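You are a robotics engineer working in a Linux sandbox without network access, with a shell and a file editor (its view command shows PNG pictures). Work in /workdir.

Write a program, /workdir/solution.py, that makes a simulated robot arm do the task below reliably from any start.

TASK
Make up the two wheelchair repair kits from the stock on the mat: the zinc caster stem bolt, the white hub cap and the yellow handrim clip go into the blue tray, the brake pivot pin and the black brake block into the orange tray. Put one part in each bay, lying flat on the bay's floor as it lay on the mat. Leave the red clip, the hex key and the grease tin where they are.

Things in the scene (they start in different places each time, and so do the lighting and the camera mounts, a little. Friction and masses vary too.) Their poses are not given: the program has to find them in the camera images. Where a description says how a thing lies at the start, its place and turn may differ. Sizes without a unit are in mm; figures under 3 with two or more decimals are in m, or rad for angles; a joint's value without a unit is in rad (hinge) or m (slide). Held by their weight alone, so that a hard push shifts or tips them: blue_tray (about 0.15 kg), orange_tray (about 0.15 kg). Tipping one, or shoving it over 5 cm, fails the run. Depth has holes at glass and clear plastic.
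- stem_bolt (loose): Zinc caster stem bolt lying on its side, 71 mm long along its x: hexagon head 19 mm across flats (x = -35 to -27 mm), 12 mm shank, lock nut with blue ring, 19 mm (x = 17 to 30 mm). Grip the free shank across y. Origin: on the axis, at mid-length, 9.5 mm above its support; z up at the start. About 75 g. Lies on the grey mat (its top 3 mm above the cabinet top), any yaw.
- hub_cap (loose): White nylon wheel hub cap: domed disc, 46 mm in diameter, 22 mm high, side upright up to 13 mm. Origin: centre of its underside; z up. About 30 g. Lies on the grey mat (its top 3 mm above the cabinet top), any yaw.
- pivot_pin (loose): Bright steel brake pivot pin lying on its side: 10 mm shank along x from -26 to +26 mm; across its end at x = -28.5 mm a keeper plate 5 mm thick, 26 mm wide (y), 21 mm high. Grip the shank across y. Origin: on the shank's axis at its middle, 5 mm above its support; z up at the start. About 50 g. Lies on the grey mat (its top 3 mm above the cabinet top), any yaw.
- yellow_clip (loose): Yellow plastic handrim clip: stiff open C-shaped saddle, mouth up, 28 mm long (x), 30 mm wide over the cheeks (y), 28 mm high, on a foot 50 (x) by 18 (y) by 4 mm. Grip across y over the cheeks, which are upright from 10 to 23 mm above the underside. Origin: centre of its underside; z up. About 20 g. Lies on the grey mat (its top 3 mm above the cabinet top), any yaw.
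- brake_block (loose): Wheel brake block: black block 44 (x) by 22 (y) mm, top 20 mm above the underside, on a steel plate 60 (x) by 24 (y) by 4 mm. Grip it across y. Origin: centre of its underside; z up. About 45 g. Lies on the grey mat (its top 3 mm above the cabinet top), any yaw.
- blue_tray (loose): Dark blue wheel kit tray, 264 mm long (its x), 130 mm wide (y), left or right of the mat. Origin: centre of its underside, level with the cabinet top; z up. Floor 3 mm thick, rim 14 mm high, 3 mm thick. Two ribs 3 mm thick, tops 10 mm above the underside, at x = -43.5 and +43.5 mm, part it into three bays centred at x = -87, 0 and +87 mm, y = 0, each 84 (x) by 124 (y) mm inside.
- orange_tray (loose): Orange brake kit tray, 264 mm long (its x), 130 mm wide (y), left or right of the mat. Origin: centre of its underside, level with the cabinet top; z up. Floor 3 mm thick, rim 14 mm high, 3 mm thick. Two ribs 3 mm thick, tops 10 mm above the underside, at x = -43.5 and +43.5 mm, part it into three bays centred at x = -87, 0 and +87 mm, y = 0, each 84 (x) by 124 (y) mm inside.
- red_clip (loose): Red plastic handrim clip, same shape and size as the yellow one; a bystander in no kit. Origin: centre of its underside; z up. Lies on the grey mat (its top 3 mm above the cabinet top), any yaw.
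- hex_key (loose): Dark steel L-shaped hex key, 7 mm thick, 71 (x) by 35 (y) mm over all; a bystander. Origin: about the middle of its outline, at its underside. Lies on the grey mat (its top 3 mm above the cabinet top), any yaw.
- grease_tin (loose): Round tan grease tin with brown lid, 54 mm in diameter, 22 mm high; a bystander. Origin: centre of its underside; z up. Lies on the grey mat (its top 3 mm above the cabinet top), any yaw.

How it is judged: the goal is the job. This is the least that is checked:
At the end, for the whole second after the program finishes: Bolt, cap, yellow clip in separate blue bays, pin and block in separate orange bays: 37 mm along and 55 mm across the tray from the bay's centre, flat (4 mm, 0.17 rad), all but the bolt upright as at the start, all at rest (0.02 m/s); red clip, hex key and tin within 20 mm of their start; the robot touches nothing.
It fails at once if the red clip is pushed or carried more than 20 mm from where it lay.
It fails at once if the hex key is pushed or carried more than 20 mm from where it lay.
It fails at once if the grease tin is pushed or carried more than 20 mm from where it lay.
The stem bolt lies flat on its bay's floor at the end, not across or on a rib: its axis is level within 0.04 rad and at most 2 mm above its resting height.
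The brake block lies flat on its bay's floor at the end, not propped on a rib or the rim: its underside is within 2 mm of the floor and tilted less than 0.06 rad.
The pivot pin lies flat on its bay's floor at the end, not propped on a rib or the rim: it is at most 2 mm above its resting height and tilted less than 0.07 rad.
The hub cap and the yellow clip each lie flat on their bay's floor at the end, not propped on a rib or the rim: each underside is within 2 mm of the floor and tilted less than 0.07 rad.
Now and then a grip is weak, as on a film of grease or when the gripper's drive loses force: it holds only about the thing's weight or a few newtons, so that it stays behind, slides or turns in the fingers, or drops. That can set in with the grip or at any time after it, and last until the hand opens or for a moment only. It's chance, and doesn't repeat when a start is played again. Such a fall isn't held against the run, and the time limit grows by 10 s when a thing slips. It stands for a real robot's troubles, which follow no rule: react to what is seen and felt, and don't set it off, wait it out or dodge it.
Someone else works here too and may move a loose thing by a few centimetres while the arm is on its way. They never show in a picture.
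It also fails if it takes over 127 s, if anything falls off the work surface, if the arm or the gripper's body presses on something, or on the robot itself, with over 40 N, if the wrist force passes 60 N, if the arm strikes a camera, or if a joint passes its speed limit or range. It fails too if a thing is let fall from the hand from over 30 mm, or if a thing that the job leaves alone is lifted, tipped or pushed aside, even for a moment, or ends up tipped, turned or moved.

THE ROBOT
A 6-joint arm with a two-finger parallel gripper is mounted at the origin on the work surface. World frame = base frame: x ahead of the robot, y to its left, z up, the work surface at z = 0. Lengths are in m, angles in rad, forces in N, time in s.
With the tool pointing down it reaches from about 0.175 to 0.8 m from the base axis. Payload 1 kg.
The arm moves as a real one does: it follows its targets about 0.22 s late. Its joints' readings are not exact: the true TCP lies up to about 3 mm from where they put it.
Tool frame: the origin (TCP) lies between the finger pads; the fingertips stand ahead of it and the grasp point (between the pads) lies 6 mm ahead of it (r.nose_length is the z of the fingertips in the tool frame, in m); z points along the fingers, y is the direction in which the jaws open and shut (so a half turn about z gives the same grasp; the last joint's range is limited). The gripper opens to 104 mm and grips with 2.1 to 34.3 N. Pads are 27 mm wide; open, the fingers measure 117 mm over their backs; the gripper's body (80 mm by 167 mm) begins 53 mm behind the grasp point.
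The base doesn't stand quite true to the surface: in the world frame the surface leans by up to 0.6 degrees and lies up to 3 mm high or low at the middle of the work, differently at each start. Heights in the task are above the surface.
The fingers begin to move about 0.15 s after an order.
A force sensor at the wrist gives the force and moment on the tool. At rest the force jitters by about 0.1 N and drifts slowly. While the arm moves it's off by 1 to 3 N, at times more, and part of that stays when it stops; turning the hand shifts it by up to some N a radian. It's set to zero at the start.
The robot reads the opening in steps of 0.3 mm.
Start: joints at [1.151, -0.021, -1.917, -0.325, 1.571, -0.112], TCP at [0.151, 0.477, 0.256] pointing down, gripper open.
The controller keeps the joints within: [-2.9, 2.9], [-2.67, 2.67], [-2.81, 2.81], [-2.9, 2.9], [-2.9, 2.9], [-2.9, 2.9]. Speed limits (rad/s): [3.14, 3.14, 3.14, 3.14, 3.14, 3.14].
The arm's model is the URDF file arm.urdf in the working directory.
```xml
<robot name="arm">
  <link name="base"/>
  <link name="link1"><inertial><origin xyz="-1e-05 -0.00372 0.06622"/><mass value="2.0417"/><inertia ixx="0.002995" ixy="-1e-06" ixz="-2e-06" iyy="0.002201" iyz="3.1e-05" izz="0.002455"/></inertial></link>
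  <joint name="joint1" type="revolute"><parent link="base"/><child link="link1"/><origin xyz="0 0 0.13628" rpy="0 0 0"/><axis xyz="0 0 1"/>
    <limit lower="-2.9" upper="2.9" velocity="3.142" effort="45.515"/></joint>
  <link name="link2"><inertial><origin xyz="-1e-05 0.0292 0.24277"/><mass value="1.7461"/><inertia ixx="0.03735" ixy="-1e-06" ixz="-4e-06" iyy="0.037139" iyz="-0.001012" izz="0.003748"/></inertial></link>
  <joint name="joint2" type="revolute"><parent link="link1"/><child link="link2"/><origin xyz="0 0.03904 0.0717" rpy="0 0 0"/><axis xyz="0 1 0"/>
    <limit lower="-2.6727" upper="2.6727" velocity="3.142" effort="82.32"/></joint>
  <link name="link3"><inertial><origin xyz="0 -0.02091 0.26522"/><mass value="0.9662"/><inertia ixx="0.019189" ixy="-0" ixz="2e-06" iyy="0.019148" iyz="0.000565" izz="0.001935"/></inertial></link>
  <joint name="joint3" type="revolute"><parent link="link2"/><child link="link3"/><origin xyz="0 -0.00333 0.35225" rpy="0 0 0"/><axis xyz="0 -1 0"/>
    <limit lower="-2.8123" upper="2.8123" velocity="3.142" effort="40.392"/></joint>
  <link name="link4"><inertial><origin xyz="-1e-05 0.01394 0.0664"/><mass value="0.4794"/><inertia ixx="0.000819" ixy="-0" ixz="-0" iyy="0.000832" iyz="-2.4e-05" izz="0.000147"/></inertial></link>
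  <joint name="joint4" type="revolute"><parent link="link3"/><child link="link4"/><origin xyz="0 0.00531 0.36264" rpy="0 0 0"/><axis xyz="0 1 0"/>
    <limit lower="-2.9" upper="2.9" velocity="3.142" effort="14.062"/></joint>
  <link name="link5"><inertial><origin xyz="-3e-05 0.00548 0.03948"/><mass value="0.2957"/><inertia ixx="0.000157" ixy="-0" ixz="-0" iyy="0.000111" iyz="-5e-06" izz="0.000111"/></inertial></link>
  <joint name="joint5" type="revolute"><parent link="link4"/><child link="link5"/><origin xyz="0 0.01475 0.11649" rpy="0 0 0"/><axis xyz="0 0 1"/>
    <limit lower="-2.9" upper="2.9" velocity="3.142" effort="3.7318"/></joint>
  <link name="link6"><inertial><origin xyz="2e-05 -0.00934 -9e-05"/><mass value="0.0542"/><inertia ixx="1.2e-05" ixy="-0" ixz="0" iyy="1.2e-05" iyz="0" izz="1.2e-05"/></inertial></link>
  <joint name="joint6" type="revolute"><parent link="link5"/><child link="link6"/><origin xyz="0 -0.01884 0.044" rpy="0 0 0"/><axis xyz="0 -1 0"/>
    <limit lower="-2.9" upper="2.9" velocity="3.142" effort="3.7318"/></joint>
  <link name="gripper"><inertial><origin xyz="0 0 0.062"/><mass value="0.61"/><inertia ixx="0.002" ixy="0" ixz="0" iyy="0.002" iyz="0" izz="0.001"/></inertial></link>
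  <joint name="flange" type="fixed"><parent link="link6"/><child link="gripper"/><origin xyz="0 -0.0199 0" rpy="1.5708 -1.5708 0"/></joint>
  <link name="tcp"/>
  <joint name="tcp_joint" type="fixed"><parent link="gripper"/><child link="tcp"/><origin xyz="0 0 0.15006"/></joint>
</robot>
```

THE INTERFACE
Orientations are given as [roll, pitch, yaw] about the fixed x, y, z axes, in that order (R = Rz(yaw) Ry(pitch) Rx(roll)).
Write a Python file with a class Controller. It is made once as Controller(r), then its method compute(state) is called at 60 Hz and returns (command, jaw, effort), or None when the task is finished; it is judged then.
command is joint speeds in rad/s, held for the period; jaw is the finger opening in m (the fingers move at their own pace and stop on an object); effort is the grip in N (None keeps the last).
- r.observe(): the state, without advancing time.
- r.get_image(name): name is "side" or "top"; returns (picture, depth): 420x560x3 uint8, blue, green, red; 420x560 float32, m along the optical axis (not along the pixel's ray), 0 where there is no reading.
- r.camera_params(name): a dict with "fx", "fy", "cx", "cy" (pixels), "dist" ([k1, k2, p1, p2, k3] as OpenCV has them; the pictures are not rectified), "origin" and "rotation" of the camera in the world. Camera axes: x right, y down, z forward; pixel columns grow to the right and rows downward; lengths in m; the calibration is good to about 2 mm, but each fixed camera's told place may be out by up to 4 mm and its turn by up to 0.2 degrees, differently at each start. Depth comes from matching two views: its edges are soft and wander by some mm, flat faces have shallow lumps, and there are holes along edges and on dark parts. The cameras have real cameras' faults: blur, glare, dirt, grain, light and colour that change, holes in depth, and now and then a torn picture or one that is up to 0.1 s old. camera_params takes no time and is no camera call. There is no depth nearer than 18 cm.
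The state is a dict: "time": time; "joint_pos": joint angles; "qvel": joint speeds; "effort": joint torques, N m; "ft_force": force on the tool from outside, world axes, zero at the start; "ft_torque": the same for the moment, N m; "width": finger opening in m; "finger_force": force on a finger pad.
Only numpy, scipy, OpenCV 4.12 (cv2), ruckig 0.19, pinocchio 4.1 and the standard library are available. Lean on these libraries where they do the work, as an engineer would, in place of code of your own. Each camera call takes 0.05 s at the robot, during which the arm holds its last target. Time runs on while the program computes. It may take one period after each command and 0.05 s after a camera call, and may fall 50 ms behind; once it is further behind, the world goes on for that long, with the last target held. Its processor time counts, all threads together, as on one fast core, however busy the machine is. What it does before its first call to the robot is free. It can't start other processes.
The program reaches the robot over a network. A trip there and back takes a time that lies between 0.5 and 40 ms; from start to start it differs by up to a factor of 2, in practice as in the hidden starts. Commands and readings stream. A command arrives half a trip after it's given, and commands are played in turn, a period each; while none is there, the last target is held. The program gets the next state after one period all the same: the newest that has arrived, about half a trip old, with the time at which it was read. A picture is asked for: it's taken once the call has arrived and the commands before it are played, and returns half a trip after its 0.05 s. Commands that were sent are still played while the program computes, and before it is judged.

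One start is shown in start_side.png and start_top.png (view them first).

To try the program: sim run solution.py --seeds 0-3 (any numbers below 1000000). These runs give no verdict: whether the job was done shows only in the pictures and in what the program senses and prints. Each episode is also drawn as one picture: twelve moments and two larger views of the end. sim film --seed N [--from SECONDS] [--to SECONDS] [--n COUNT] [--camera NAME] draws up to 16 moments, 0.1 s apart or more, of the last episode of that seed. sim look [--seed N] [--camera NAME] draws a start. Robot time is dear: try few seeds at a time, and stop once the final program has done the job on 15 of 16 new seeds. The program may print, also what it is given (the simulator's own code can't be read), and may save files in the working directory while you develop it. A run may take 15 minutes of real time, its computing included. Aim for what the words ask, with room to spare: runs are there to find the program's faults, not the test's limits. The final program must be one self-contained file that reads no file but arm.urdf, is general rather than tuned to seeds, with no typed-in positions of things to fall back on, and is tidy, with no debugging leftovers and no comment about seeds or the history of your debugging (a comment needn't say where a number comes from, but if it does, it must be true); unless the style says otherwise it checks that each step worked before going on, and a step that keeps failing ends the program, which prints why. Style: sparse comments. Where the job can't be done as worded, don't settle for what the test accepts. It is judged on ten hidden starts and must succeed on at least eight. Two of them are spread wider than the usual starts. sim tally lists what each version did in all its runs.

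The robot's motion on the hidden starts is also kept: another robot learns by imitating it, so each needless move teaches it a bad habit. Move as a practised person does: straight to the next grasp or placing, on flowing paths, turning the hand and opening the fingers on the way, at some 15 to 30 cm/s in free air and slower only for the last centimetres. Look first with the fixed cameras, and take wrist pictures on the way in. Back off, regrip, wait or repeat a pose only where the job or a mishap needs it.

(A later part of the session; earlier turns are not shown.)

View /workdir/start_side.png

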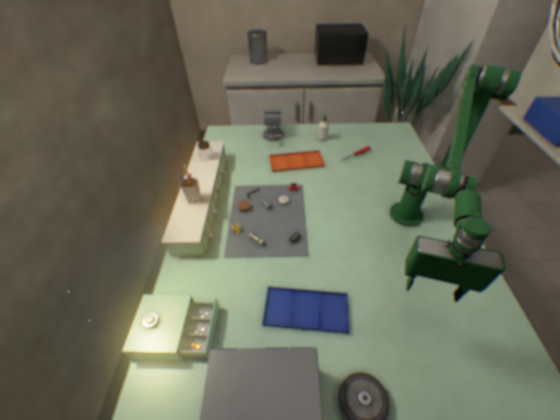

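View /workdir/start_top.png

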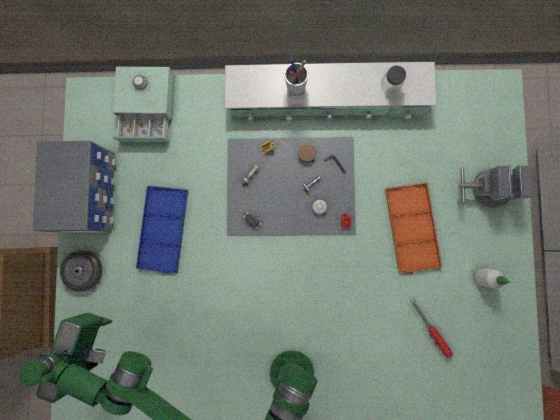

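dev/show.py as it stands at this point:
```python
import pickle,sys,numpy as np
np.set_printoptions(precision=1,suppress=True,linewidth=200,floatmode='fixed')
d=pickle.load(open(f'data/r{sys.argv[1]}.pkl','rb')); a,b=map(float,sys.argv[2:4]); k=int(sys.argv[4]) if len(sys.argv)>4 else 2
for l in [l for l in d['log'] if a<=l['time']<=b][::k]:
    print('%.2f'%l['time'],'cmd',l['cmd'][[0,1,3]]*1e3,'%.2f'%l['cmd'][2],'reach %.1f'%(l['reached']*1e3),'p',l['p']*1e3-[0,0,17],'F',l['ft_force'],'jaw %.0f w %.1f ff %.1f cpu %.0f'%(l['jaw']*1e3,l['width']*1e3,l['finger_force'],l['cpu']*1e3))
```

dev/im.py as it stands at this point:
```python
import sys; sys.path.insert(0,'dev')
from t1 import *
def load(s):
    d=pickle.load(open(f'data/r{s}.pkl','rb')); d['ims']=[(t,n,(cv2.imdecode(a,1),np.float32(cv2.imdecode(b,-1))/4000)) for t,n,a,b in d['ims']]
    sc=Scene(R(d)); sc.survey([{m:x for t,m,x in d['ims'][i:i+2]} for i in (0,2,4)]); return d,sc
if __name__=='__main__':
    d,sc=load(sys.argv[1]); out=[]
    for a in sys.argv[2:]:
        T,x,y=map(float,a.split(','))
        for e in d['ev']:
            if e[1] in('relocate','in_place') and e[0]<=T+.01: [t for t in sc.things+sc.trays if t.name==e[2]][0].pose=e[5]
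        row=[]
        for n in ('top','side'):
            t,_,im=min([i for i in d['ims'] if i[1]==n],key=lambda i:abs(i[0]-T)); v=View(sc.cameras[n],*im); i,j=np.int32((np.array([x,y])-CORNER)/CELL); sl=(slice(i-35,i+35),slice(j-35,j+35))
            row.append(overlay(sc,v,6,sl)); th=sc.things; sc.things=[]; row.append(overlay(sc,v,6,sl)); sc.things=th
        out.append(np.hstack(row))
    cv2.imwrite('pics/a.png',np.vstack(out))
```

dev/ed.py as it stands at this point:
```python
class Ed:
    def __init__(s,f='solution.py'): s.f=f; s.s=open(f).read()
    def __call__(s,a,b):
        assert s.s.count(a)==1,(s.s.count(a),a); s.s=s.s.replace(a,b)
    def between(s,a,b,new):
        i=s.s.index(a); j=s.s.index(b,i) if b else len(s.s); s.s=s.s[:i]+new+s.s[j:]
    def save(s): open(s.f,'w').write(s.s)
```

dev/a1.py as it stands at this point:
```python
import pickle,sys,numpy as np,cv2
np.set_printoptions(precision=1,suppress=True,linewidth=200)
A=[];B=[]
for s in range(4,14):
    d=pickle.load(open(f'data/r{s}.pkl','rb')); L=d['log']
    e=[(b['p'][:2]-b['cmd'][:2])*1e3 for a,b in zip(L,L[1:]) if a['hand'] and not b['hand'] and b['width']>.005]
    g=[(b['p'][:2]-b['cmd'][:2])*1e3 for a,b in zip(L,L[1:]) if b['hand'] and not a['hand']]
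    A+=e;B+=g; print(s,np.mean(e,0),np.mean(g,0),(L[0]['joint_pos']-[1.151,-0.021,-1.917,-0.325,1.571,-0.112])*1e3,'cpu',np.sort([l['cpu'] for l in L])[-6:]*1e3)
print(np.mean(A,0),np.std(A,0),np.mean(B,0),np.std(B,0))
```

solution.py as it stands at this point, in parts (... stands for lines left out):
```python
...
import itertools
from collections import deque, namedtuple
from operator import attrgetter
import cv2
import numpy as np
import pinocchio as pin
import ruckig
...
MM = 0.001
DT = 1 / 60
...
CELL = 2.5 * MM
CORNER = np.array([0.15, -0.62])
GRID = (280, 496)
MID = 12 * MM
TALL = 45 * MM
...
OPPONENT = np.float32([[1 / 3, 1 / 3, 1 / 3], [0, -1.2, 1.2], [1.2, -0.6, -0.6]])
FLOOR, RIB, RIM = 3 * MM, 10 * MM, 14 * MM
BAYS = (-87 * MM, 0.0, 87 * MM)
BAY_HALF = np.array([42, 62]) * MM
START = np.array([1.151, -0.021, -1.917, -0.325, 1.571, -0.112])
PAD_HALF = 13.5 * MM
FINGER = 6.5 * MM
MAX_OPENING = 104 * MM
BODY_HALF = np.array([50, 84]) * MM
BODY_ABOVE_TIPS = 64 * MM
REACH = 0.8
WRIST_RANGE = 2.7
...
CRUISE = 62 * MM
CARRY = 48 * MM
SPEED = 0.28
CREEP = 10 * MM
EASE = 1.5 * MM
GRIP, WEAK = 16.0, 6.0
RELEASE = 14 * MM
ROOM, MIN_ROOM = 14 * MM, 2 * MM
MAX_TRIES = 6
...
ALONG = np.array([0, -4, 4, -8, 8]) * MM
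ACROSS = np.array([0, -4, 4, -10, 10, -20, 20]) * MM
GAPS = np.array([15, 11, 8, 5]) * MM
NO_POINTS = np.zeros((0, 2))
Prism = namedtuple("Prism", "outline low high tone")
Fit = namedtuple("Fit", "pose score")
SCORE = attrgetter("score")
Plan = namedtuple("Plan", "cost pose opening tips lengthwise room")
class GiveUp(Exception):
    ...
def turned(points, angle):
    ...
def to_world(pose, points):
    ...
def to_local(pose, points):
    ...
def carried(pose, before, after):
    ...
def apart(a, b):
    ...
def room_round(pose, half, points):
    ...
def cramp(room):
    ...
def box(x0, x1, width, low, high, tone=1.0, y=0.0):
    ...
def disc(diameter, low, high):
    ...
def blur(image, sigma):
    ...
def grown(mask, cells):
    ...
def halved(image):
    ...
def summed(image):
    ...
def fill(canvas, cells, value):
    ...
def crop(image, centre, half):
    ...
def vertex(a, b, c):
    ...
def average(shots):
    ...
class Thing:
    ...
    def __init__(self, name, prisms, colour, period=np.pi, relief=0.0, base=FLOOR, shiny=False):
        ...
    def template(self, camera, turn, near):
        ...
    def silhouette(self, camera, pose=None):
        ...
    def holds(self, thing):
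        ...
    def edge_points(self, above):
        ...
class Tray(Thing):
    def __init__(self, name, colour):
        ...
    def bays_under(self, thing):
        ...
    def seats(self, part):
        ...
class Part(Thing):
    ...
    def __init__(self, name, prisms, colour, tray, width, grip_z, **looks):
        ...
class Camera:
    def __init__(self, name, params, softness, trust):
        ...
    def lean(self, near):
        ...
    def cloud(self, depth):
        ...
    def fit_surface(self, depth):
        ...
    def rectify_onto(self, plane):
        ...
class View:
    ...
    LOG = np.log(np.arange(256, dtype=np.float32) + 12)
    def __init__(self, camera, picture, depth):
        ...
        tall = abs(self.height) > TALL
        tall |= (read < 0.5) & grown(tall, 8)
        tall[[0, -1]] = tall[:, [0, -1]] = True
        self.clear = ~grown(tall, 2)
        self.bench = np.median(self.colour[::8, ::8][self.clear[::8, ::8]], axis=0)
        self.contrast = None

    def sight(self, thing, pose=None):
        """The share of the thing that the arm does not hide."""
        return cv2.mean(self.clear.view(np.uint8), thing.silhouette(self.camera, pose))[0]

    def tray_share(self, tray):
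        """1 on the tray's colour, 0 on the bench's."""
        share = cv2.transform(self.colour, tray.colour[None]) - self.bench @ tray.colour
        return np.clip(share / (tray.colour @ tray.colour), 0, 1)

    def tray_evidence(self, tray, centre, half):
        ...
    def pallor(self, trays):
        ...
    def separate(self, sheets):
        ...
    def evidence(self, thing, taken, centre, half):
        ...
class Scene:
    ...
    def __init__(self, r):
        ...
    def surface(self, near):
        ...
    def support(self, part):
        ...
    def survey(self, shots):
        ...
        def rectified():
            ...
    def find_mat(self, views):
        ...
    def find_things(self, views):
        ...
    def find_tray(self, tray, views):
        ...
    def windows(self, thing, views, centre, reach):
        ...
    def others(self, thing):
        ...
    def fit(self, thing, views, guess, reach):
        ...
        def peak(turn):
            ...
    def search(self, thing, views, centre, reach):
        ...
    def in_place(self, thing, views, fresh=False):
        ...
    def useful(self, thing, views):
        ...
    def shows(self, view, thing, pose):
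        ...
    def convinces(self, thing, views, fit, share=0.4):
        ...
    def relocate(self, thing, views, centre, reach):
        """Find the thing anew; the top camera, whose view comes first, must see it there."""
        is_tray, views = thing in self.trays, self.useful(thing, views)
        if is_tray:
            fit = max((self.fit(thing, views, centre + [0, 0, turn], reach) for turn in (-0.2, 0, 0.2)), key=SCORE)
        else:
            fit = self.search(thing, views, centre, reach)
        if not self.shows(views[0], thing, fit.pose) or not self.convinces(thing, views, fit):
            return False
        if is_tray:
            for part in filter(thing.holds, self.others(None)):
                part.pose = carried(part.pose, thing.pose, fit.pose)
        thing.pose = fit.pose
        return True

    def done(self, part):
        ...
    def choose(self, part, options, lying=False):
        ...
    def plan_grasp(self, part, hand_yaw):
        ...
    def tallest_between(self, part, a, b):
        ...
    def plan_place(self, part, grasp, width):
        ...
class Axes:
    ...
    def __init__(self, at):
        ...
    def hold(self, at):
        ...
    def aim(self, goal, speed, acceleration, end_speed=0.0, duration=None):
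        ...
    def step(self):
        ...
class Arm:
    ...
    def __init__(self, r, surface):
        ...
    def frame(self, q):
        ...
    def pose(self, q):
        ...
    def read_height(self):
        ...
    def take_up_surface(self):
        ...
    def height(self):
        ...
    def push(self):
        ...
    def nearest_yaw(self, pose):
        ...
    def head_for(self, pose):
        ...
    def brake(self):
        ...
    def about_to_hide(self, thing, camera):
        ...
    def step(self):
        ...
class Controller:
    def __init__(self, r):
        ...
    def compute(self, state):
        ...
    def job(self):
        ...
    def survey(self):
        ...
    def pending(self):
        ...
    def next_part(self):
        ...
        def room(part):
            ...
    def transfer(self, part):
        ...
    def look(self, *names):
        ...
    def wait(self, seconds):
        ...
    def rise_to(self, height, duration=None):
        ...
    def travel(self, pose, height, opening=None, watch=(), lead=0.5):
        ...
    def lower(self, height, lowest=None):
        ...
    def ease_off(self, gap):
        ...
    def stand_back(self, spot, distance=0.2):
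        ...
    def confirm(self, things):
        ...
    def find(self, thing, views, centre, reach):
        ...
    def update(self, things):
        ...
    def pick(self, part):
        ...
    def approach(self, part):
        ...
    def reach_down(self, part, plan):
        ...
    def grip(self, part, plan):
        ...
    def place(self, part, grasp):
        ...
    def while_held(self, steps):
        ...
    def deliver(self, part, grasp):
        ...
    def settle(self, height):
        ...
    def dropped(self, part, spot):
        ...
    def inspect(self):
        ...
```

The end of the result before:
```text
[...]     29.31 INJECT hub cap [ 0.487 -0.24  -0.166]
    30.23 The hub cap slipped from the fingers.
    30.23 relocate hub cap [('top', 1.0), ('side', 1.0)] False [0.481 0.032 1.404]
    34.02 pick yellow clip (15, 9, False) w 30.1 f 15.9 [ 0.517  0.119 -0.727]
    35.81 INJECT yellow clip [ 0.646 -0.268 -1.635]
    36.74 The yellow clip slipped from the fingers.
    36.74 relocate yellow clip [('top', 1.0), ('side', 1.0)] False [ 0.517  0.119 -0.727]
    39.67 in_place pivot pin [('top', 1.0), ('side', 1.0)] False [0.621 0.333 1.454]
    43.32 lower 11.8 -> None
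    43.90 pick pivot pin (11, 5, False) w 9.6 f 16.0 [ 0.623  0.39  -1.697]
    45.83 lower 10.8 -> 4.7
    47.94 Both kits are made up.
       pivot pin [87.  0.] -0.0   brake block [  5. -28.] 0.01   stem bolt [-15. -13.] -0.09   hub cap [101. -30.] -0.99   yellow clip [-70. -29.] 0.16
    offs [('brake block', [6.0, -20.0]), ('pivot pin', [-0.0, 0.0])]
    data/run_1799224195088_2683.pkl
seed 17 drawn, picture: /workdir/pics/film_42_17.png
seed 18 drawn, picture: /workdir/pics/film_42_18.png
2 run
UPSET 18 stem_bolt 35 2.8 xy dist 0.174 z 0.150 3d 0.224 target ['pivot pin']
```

```bash
cd /workdir; python3 dev/show.py 18 16.3 18.2 4; python3 dev/im.py 18 13.46,.547,.28 21.24,.547,.33; cp pics/a.png pics/b.png; python3 - <<'E'
import cv2,numpy as np
a=[cv2.resize(cv2.imread(f'/workdir/pics/film_42_{s}.png')[800:1000,100:500],None,fx=4,fy=4,interpolation=cv2.INTER_CUBIC) for s in (17,18)]
cv2.imwrite('/workdir/pics/a.png',np.vstack(a))
E
```

View /workdir/pics/a.png

View /workdir/pics/b.png

```text
16.30 cmd [546.9 263.8   8.9] -0.08 reach 11.2 p [547.2 263.7  12.2] F [1.4 0.4 0.1] jaw 98 w 98.1 ff 0.0 cpu 0
16.37 cmd [546.9 263.8  11.6] -0.08 reach 10.5 p [547.2 263.8  11.5] F [1.1 0.2 0.2] jaw 0 w 98.1 ff 0.0 cpu 16
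16.48 cmd [546.9 263.8  11.6] -0.08 reach 9.8 p [547.0 263.9  11.0] F [0.9 0.2 0.1] jaw 0 w 98.1 ff 0.0 cpu 0
16.55 cmd [546.9 263.8  11.6] -0.08 reach 10.3 p [547.0 264.0  11.0] F [ 1.2 -0.0  0.1] jaw 0 w 91.8 ff 0.0 cpu 0
16.62 cmd [546.9 263.8  11.6] -0.08 reach 10.9 p [546.5 264.6  10.8] F [ 0.8 -0.2  0.4] jaw 0 w 75.9 ff 0.2 cpu 0
16.68 cmd [546.9 263.8  11.6] -0.08 reach 11.2 p [545.9 265.6  10.8] F [0.9 0.2 0.4] jaw 0 w 57.5 ff 0.2 cpu 0
16.75 cmd [546.9 263.8  11.6] -0.08 reach 11.3 p [545.2 267.2  11.1] F [ 1.4  1.6 -0.9] jaw 0 w 54.8 ff 16.5 cpu 0
16.82 cmd [546.9 263.8  11.7] -0.08 reach 11.4 p [545.6 265.8  11.1] F [ 1.1  0.4 -1.3] jaw 0 w 54.8 ff 16.5 cpu 0
16.88 cmd [546.9 263.8  13.3] -0.08 reach 11.5 p [546.0 265.2  11.3] F [ 1.3  0.2 -0.6] jaw 0 w 54.8 ff 16.4 cpu 0
16.95 cmd [546.9 263.8  18.0] -0.08 reach 11.6 p [546.0 265.1  11.7] F [ 0.9  0.4 -1.0] jaw 0 w 54.8 ff 16.4 cpu 0
17.02 cmd [546.9 263.8  25.9] -0.08 reach 12.3 p [545.9 265.2  12.7] F [ 1.0  0.6 -1.0] jaw 0 w 54.5 ff 16.3 cpu 1
17.08 cmd [546.8 264.3  35.2] -0.08 reach 14.5 p [545.7 265.3  15.1] F [ 1.3  0.5 -1.5] jaw 0 w 54.5 ff 16.3 cpu 0
17.15 cmd [546.5 266.3  44.2] -0.07 reach 19.1 p [545.6 264.8  19.5] F [ 1.0  1.3 -2.0] jaw 0 w 54.3 ff 16.2 cpu 0
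17.22 cmd [545.6 271.1  50.8] -0.06 reach 25.6 p [545.4 264.5  25.5] F [ 0.6  0.3 -1.8] jaw 0 w 54.0 ff 16.1 cpu 0
17.38 cmd [544.3 278.5  53.8] -0.05 reach 33.2 p [547.1 266.7  43.6] F [ 1.4  0.5 -0.5] jaw 0 w 53.2 ff 15.6 cpu 0
17.45 cmd [542.8 287.5  53.7] -0.03 reach 40.5 p [547.2 268.1  47.8] F [ 1.2 -0.4 -1.7] jaw 0 w 53.2 ff 15.5 cpu 0
17.52 cmd [541.2 296.7  51.4] -0.01 reach 46.0 p [546.9 270.9  50.6] F [ 1.5  0.3 -0.3] jaw 0 w 53.2 ff 15.5 cpu 0
17.58 cmd [539.8 304.7  46.9] 0.01 reach 49.3 p [545.7 277.1  52.5] F [ 0.6  0.6 -1.1] jaw 0 w 52.9 ff 15.4 cpu 0
17.65 cmd [538.8 310.4  40.6] 0.02 reach 50.3 p [544.7 285.0  54.0] F [ 1.2  0.2 -0.5] jaw 0 w 52.9 ff 15.4 cpu 0
17.72 cmd [538.3 313.3  33.5] 0.03 reach 49.0 p [543.2 293.1  52.5] F [ 0.6 -0.1 -0.5] jaw 0 w 52.9 ff 15.5 cpu 0
17.78 cmd [538.1 314.1  26.8] 0.03 reach 45.6 p [541.4 300.4  48.4] F [ 3.5  1.2 -2.6] jaw 0 w 53.2 ff 15.4 cpu 0
17.85 cmd [538.1 314.2  21.3] 0.03 reach 40.7 p [539.6 306.9  43.0] F [ 0.3  0.1 -0.8] jaw 0 w 53.2 ff 15.7 cpu 1
17.92 cmd [538.1 314.2  18.0] 0.03 reach 35.0 p [537.7 312.1  36.7] F [ 1.4  0.5 -1.6] jaw 0 w 53.4 ff 16.0 cpu 0
17.98 cmd [538.1 314.2  16.4] 0.03 reach 29.4 p [537.2 313.8  30.7] F [ 1.2 -0.6 -1.2] jaw 0 w 53.7 ff 16.1 cpu 0
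18.05 cmd [538.1 314.2  15.7] 0.03 reach 24.6 p [537.3 314.0  25.7] F [ 1.0 -0.1 -1.1] jaw 0 w 54.0 ff 16.3 cpu 0
18.12 cmd [538.1 314.2  15.0] 0.03 reach 21.2 p [537.8 313.7  22.1] F [ 0.9  0.3 -0.2] jaw 0 w 54.3 ff 16.3 cpu 0
18.18 cmd [538.1 314.2  14.4] 0.03 reach 18.9 p [538.4 313.3  19.8] F [ 0.7  0.4 -0.6] jaw 0 w 54.3 ff 16.3 cpu 0
```

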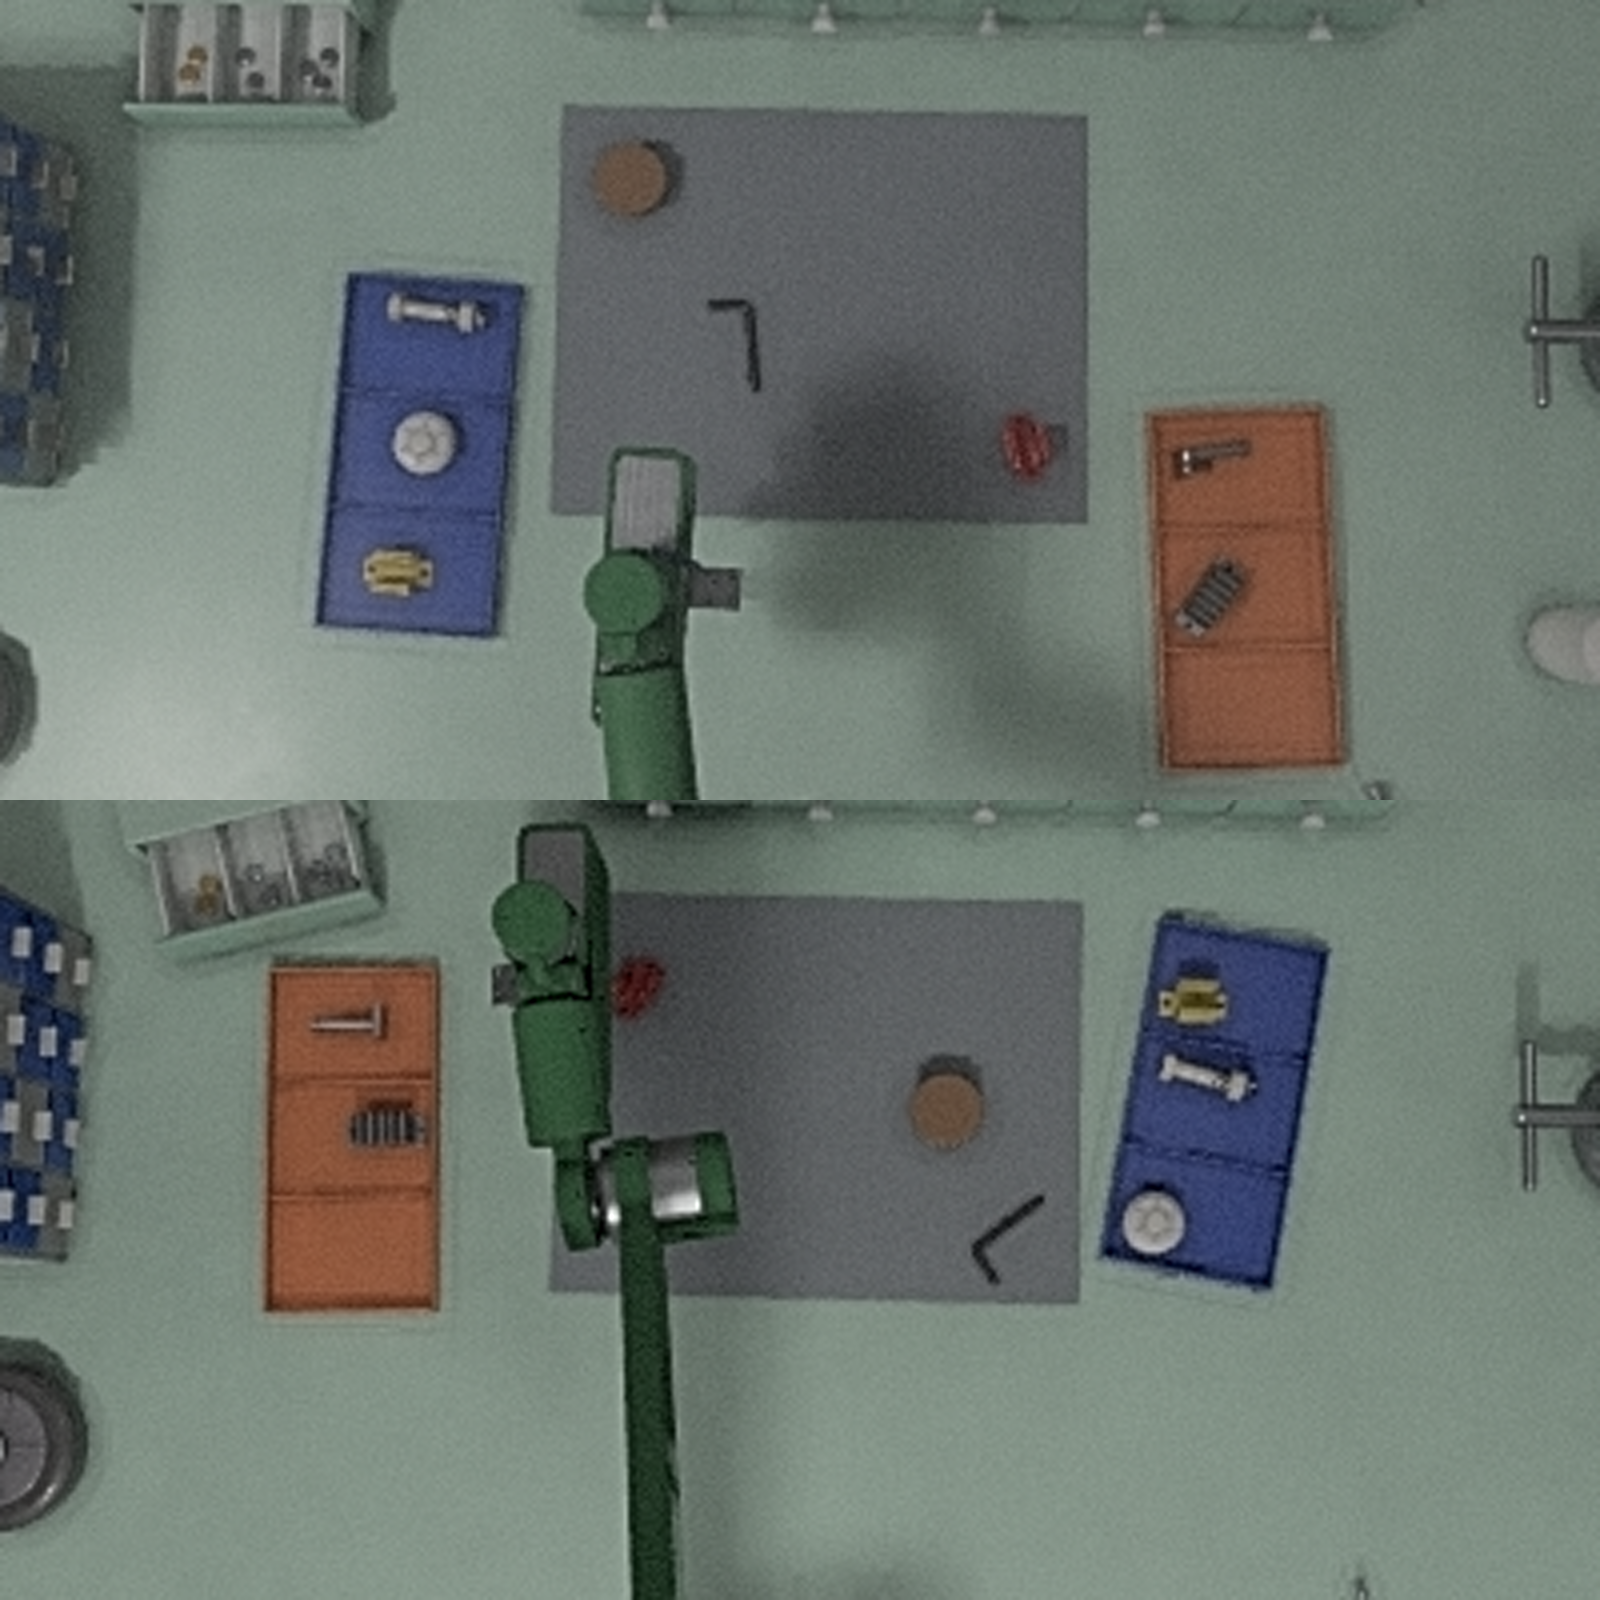

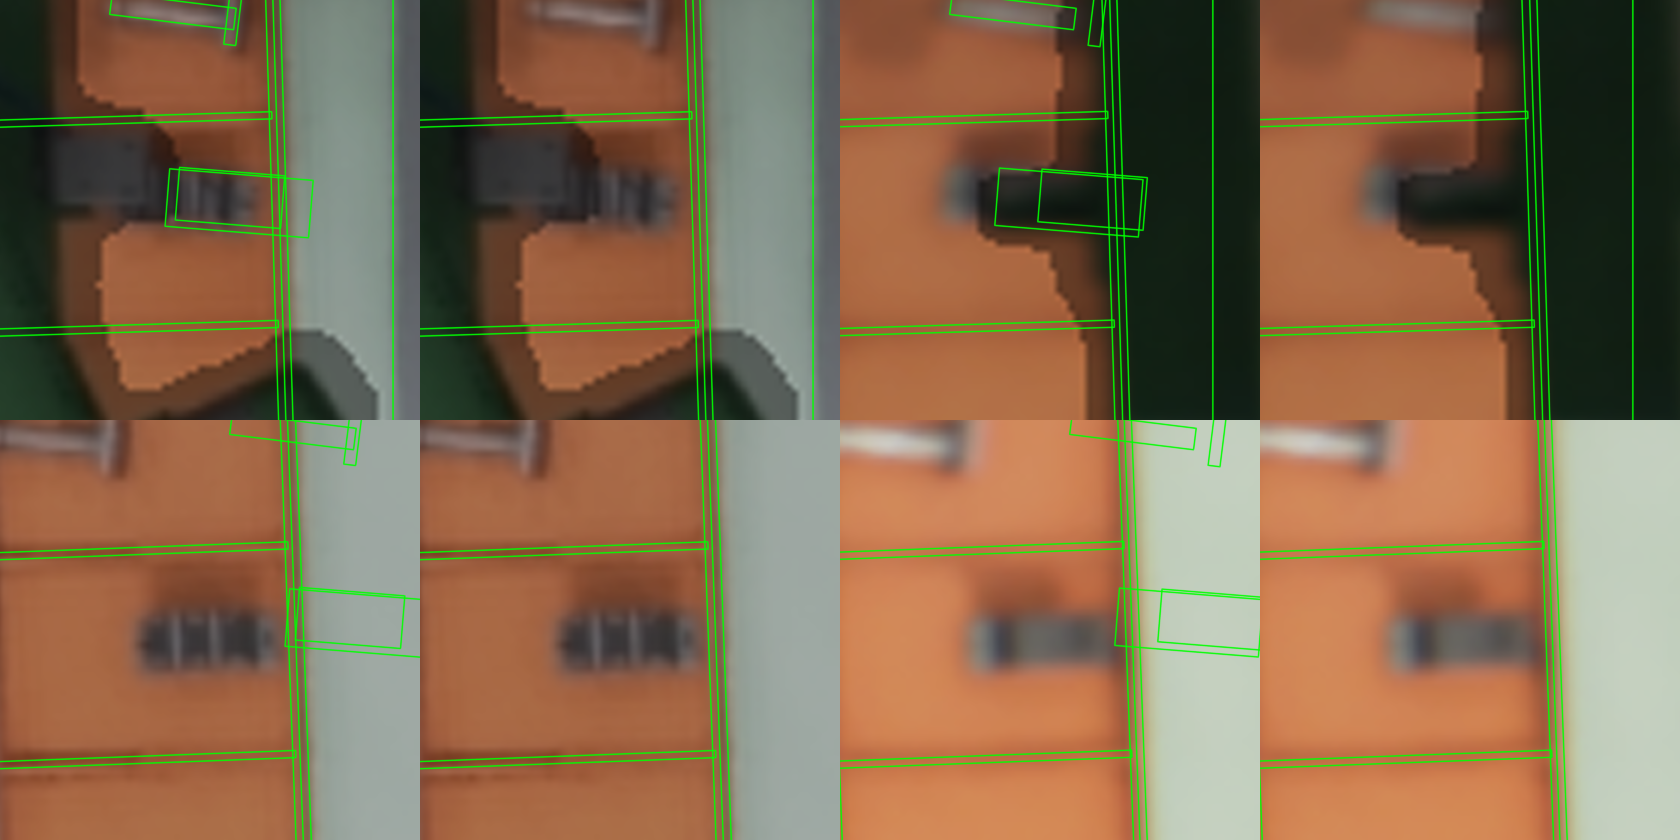

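```bash
cd /workdir; python3 - <<'E'
import sys; sys.path.insert(0,'dev')
from ed import Ed
rep=Ed()
rep('''    def sight(self, thing, pose=None):
        """The share of the thing that the arm does not hide."""
        return cv2.mean(self.clear.view(np.uint8), thing.silhouette(self.camera, pose))[0]
''','''    def sight(self, thing, pose=None, margin=0):
        """The share of the thing, and of a margin of cells round it, that the arm does not hide."""
        return self.clear[grown(thing.silhouette(self.camera, pose), margin)].mean()
''')
rep('''        if not self.shows(views[0], thing, fit.pose) or not self.convinces(thing, views, fit):
''','''        whole = self.shows(views[0], thing, fit.pose) if is_tray else views[0].sight(thing, fit.pose, 3) > 0.97
        if not whole or not self.convinces(thing, views, fit):
''')
rep("        return self.clear[grown(thing.silhouette(self.camera, pose), margin)].mean()\n","        mask = grown(thing.silhouette(self.camera, pose), margin)\n        return np.count_nonzero(self.clear & mask) / max(np.count_nonzero(mask), 1)\n")
rep.save()
E
cat > dev/ff.py <<'E'
import pickle,sys,numpy as np
for s in sys.argv[1:]:
    L=pickle.load(open(f'data/r{s}.pkl','rb'))['log']; t0=None; seen=False
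    for l in L:
        if not l['hand']: t0=None; seen=False; continue
        t0=t0 or l['time']
        if not seen and l['finger_force']<14.3: seen=True; W=[k for k in L if l['time']<=k['time']<l['time']+.5]; print(s,l['hand'],'t+%.2f h %.0f'%(l['time']-t0,l['reached']*1e3),'jaw',round(l['jaw'],3),'ff',[round(k['finger_force'],1) for k in W[::6]],'w',[round(k['width']*1e3) for k in W[::6]])
E
python3 dev/ff.py 3 4 5 6 7 8 9 10 11 12 13; sed -n '/^class Controller/,$p' solution.py
```

```text
5 pivot pin t+0.15 h 5 jaw 0.0 ff [13.6, 2.5, 0.0, 0.0, 0.0] w [10, 6, 1, 1, 1]
5 pivot pin t+0.25 h 6 jaw 0.0 ff [7.9, 0.0, 0.0, 0.0, 0.0] w [6, 1, 1, 1, 1]
8 stem bolt t+0.15 h 6 jaw 0.0 ff [9.0, 3.7, 3.6, 0.0, 0.0] w [12, 12, 12, 2, 1]
9 yellow clip t+0.12 h 9 jaw 0.0 ff [12.0, 1.7, 1.7, 1.7, 0.0] w [30, 30, 30, 30, 10]
11 pivot pin t+0.15 h 1 jaw 0.0 ff [13.6, 12.5, 12.5, 12.5, 12.5] w [10, 10, 10, 10, 10]
11 brake block t+0.15 h 6 jaw 0.0 ff [9.0, 0.9, 0.8, 0.0, 0.0] w [22, 22, 22, 15, 2]
12 pivot pin t+1.68 h 44 jaw 0.0 ff [8.9, 16.0, 16.0, 16.0, 16.0] w [10, 10, 10, 10, 10]
13 yellow clip t+0.13 h 7 jaw 0.0 ff [9.0, 1.2, 1.1, 1.1, 0.0] w [30, 30, 30, 30, 10]
class Controller:
    def __init__(self, r):
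        self.r = r
        self.scene = Scene(r)
        self.arm = Arm(r, self.scene.surface)
        self.felt = None
        self.unchecked = set()
        self.script = self.job()

    def compute(self, state):
        self.arm.state = state
        try:
            next(self.script)
        except StopIteration:
            return None
        return self.arm.step()

    def job(self):
        try:
            self.survey()
            while self.pending():
                while self.pending():
                    yield from self.transfer(self.next_part())
                yield from self.inspect()
            print("Both kits are made up.")
        except GiveUp as reason:
            print(f"Stopped: {reason}.")
            self.arm.brake()
            yield from self.wait(0.6)

    def survey(self):
        for tries_left in (2, 1, 0):
            try:
                self.scene.survey([{name: self.r.get_image(name) for name in self.scene.cameras} for _ in range(3)])
                return
            except GiveUp:
                if not tries_left:
                    raise
            finally:
                self.arm.take_up_surface()

    def pending(self):
        return [part for part in self.scene.parts if not self.scene.done(part)]

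    def next_part(self):
        """The first part still to do, unless it is hemmed in and one beside it has more room."""
        def room(part):
            return min(self.scene.plan_grasp(part, self.arm.level.at[2]).room, 9 * MM)

        pending = self.pending()
        close = [part for part in pending if apart(part.pose, pending[0].pose) < 0.1]
        return max(close, key=room) if len(close) > 1 else close[0]

    def transfer(self, part):
        part.tries += 1
        self.unchecked.discard(part)
        if part.tries > MAX_TRIES:
            raise GiveUp(f"the {part.name} is not in its bay after {MAX_TRIES} tries")
        grasp = yield from self.pick(part)
        if grasp and (yield from self.place(part, grasp)):
            self.unchecked.add(part)

    def look(self, *names):
        return [View(self.scene.cameras[name], *self.r.get_image(name)) for name in names]

    def wait(self, seconds):
        for _ in range(round(seconds / DT)):
            yield

    def rise_to(self, height, duration=None):
        self.arm.rise.aim([height], [0.2], [0.9], duration=duration)

    def travel(self, pose, height, opening=None, watch=(), lead=0.5):
        """Lift and swing over to the pose until it is lead seconds away, looking at the watched things
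        as late as the first of them is in sight. False if one of them had been moved."""
        arm = self.arm
        start = arm.reached
        self.rise_to(height)
        while arm.height < min(start + 9 * MM, 30 * MM):
            yield
        arm.head_for(arm.nearest_yaw(pose))
        yield
        if start > height + 20 * MM:
            self.rise_to(height, duration=max(arm.level.left - lead / 2, 0))
        while True:
            there = arm.level.left <= lead and -6 * MM < arm.height - height < 15 * MM
            if opening is not None and (there or arm.reached > 30 * MM):
                arm.jaw = opening
            if watch and (there or opening is not None and arm.level.left < lead + 0.3
                          and arm.about_to_hide(watch[0], self.scene.cameras["top"])):
                if not (yield from self.confirm(watch)):
                    return False
                watch = ()
            if there:
                return True
            yield

    def lower(self, height, lowest=None):
        """Go down to the height and creep on to the lowest, if given. The height of a contact, if one is felt."""
        arm = self.arm
        arm.rise.aim([height], [0.13], [0.5], end_speed=0.0 if lowest is None else -CREEP)
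        while arm.rise.left > 0 if lowest is None else arm.reached > lowest:
            yield
            if self.scene.in_hand:
                touch = arm.push() > (2.5 if arm.rise.left < 0 else 5.0)
            else:
                touch = arm.push() > 6.0 or arm.state["finger_force"] > 0.8
            if touch and arm.reached < 40 * MM:
                arm.rise.hold([arm.reached + EASE])
                return arm.reached
        if lowest is not None:
            arm.rise.hold([arm.reached + EASE / 2])
        return None

    def ease_off(self, gap):
        """Lift the fingertips off what they touch; friction in the joints holds so small a move back."""
        arm = self.arm
        start, goal = arm.read_height(), arm.reached + gap
        arm.rise.hold([goal + EASE])
        for _ in range(round(0.4 / DT)):
            if arm.read_height() > start + 0.25 * gap:
                break
            yield
        arm.rise.hold([goal])

    def stand_back(self, spot, distance=0.2):
        """Draw the hand aside, inwards from a tray or back from the mat, so that the top camera sees the spot."""
        if abs(spot[1]) > distance:
            way = np.array([0, -np.sign(spot[1]) * distance])
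        else:
            way = -spot[:2] * min(distance / np.linalg.norm(spot[:2]), 0.55)
        yield from self.travel(np.r_[spot[:2] + way, self.arm.level.at[2]], CRUISE + 10 * MM, lead=0.0)

    def confirm(self, things):
        """Look on the way in. False if something is not where it was; it has then been found again."""
        scene = self.scene
        views = self.look("top")
        verdicts = {thing: scene.in_place(thing, views) for thing in things}
        if verdicts[things[0]] is None or False in verdicts.values():
            views += self.look("side")
            verdicts = {thing: verdict or scene.in_place(thing, views) for thing, verdict in verdicts.items()}
        moved = [thing for thing in things if verdicts[thing] is False]
        for thing in moved:
            print(f"The {thing.name} has been moved.")
            yield from self.find(thing, views, thing.pose, 70 * MM)
        return not moved

    def find(self, thing, views, centre, reach):
        for distance in (0.2, 0.27):
            if self.scene.relocate(thing, views, centre, reach):
                return
            yield from self.stand_back(centre, distance)
            views = self.look("top", "side")
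            reach += 50 * MM
        if not self.scene.relocate(thing, views, centre, reach):
            raise GiveUp(f"the {thing.name} cannot be found")

    def update(self, things):
        """Use a moment when the hand stands still to see whether these have stayed where they were."""
        views = self.look("top")
        for thing in things:
            verdict = self.scene.in_place(thing, views[:1], fresh=thing in self.unchecked)
            if verdict is False:
                if len(views) == 1:
                    views += self.look("side")
                verdict = self.scene.relocate(thing, views, thing.pose, 70 * MM)
            if verdict:
                self.unchecked.discard(thing)
            yield

    def pick(self, part):
        """The grasp that holds the part, or None."""
        scene, arm = self.scene, self.arm
        plan = yield from self.approach(part)
        if plan is None:
            return None
        if not ((yield from self.reach_down(part, plan)) and (yield from self.grip(part, plan))):
            print(f"The fingers got no hold of the {part.name}.")
            part.misses.append((plan.tips, plan.lengthwise))
            yield from self.stand_back(part.pose)
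            yield from self.find(part, self.look("top", "side"), part.pose, 70 * MM)
            return None
        # The fingers have centred and squared the part.
        hand = arm.level.at
        yaw = hand[2] + plan.lengthwise * np.pi / 2
        yaw += np.pi * round((part.pose[2] - yaw) / np.pi)
        part.pose = np.r_[to_world(hand, to_local(hand, part.pose[:2]) * [1, 0]), yaw]
        scene.in_hand = part
        return plan._replace(pose=hand)

    def approach(self, part):
        """Travel to above the part and make sure of it; the plan for the grasp, if one is still needed."""
        scene, arm = self.scene, self.arm
        hand_yaw, plan = arm.level.at[2], None
        for _ in range(MAX_TRIES):
            if scene.done(part):
                return None
            plan, before = scene.plan_grasp(part, hand_yaw), plan
            if plan.room < MIN_ROOM:
                raise GiveUp(f"there is no room to grip the {part.name}")
            watch = [part] + [t for t in scene.others(part) if apart(t.pose, part.pose) < 0.14]
            if before is not None and np.allclose(plan.pose, before.pose):
                watch = ()
            if (yield from self.travel(plan.pose, CRUISE, plan.opening, watch)):
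                return plan
        raise GiveUp(f"the {part.name} does not stay in one place")

    def reach_down(self, part, plan):
        """Bring the fingertips to gripping height. The cameras give the surface only to some mm, so the
        first grasp feels for it; a flat part or one that has left the mat is also neared by feel."""
        support = self.scene.support(part)
        if self.felt is None:
            contact = yield from self.lower(support + 6 * MM, support - 9 * MM)
            if contact is None or contact > support + 8 * MM:
                return False
            self.felt = contact - support
            yield from self.ease_off(plan.tips - support)
            return True
        tips = plan.tips + self.felt
        if self.scene.mat.holds(part) and part.grip_z > 2 * MM and plan.room > 7 * MM:
            return (yield from self.lower(tips)) is None
        contact = yield from self.lower(max(tips + 4 * MM, (RIM + self.felt + MM) * (plan.room < 7 * MM)), tips - 2 * MM)
        if contact is not None:
            yield from self.ease_off(EASE)
        return contact is None or contact < tips + 4 * MM

    def grip(self, part, plan):
        """Close on the part and start to lift it, gripping anew if the hold is felt to be weak."""
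        arm = self.arm
        height = arm.height
        if plan.lengthwise:
            least, most = 0.5 * part.length, part.length + 3 * MM
        else:
            least, most = part.width - 3 * MM, part.width + (12 if part.misses else 4) * MM
        for _ in range(MAX_TRIES):
            arm.jaw, arm.effort = 0.0, GRIP
            start = arm.state["time"]
            yield
            yield from self.update(self.scene.trays + [p for p in self.scene.parts if p in self.unchecked])
            widths = deque([0.0, MAX_OPENING], maxlen=4)
            while np.ptp(widths) > 0.5 * MM or arm.state["time"] < start + 0.35:
                widths.append(arm.state["width"])
                yield
            if not least < arm.state["width"] < most:
                break
            self.rise_to(CARRY + part.grip_z)
            while arm.state["finger_force"] > WEAK and arm.height < height + 12 * MM:
                yield
            if arm.state["finger_force"] > WEAK:
                return True
            print(f"The grip on the {part.name} is weak.")
            arm.rise.hold([height])
            arm.jaw = plan.opening
            yield from self.wait(0.35)
        arm.jaw = plan.opening
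        yield from self.wait(0.3)
        return False

    def place(self, part, grasp):
        scene, arm = self.scene, self.arm
        while not (yield from self.while_held(self.deliver(part, grasp))):
            spot = arm.pose(np.array(arm.state["joint_pos"]))
            arm.brake()
            if arm.height < arm.reached:
                arm.rise.hold([arm.reached])
            self.rise_to(CRUISE + 10 * MM)
            yield from self.wait(0.6)
            if arm.state["width"] < 3 * MM:
                yield from self.dropped(part, spot)
                return False
        width = arm.state["width"]
        arm.jaw = min(width + RELEASE, MAX_OPENING)
        part.pose = carried(part.pose, grasp.pose, arm.level.at)
        scene.in_hand = None
        start = arm.state["time"]
        yield
        yield from self.update([t for t in scene.others(part) if scene.mat.holds(t)])
        while arm.state["width"] < width + 4 * MM:
            if arm.state["time"] > start + 2:
                raise GiveUp(f"the fingers do not let go of the {part.name}")
            yield
        return True

    def while_held(self, steps):
        """Run the steps; False as soon as the fingers close further, for the part is then slipping out."""
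        held = self.arm.state["width"]
        for _ in steps:
            if self.arm.state["width"] < held - 3 * MM:
                return False
            yield
        return True

    def deliver(self, part, grasp):
        scene, arm = self.scene, self.arm
        held_at = grasp.tips - scene.support(part)
        for _ in range(MAX_TRIES):
            plan = scene.plan_place(part, grasp, arm.state["width"])
            # High enough to clear things even if the part turns in the fingers and hangs down.
            height = max(CARRY + held_at, scene.tallest_between(part, arm.level.at, plan.pose) + part.radius)
            if (yield from self.travel(plan.pose, height, watch=[part.tray])):
                break
        else:
            raise GiveUp(f"the {part.tray.name} does not stay in one place")
        floor = FLOOR + self.felt
        contact = yield from self.lower(floor + held_at + 3 * MM, floor + part.grip_z - 4 * MM)
        if contact is None:
            return
        if contact > floor + part.grip_z + 5 * MM:
            yield from self.settle(floor + part.grip_z + EASE)
        elif contact < floor + 2 * MM:
            # Fingertips that touch the floor would drag the tray as they open.
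            yield from self.ease_off(EASE)

    def settle(self, height):
        """The part has slid or turned in the fingers: hold it loosely and let the floor level it."""
        arm = self.arm
        unloaded = np.median(arm.forces)
        arm.effort = WEAK
        arm.rise.aim([height], [1.5 * CREEP], [0.5])
        yield from self.wait(0.25)
        while arm.reached > height + MM and arm.forces[-1] < unloaded + 10:
            yield
        arm.rise.hold([arm.reached + EASE])

    def dropped(self, part, spot):
        print(f"The {part.name} slipped from the fingers.")
        self.scene.in_hand = None
        views = self.look("top", "side")
        if apart(spot, part.pose) > 15 * MM or not self.scene.in_place(part, views):
            yield from self.find(part, views, spot, 90 * MM)

    def inspect(self):
        """Withdraw and see that every part lies in its bay."""
        scene = self.scene
        yield from self.stand_back(self.arm.level.at)
        views = self.look("top", "side")
        for thing in scene.trays + scene.parts:
            fresh = thing in self.unchecked
            verdict = scene.in_place(thing, views, fresh)
            if verdict is False or verdict is None and fresh:
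                yield from self.find(thing, views, thing.pose, 70 * MM)
                views = self.look("top", "side")
            self.unchecked.discard(thing)
```

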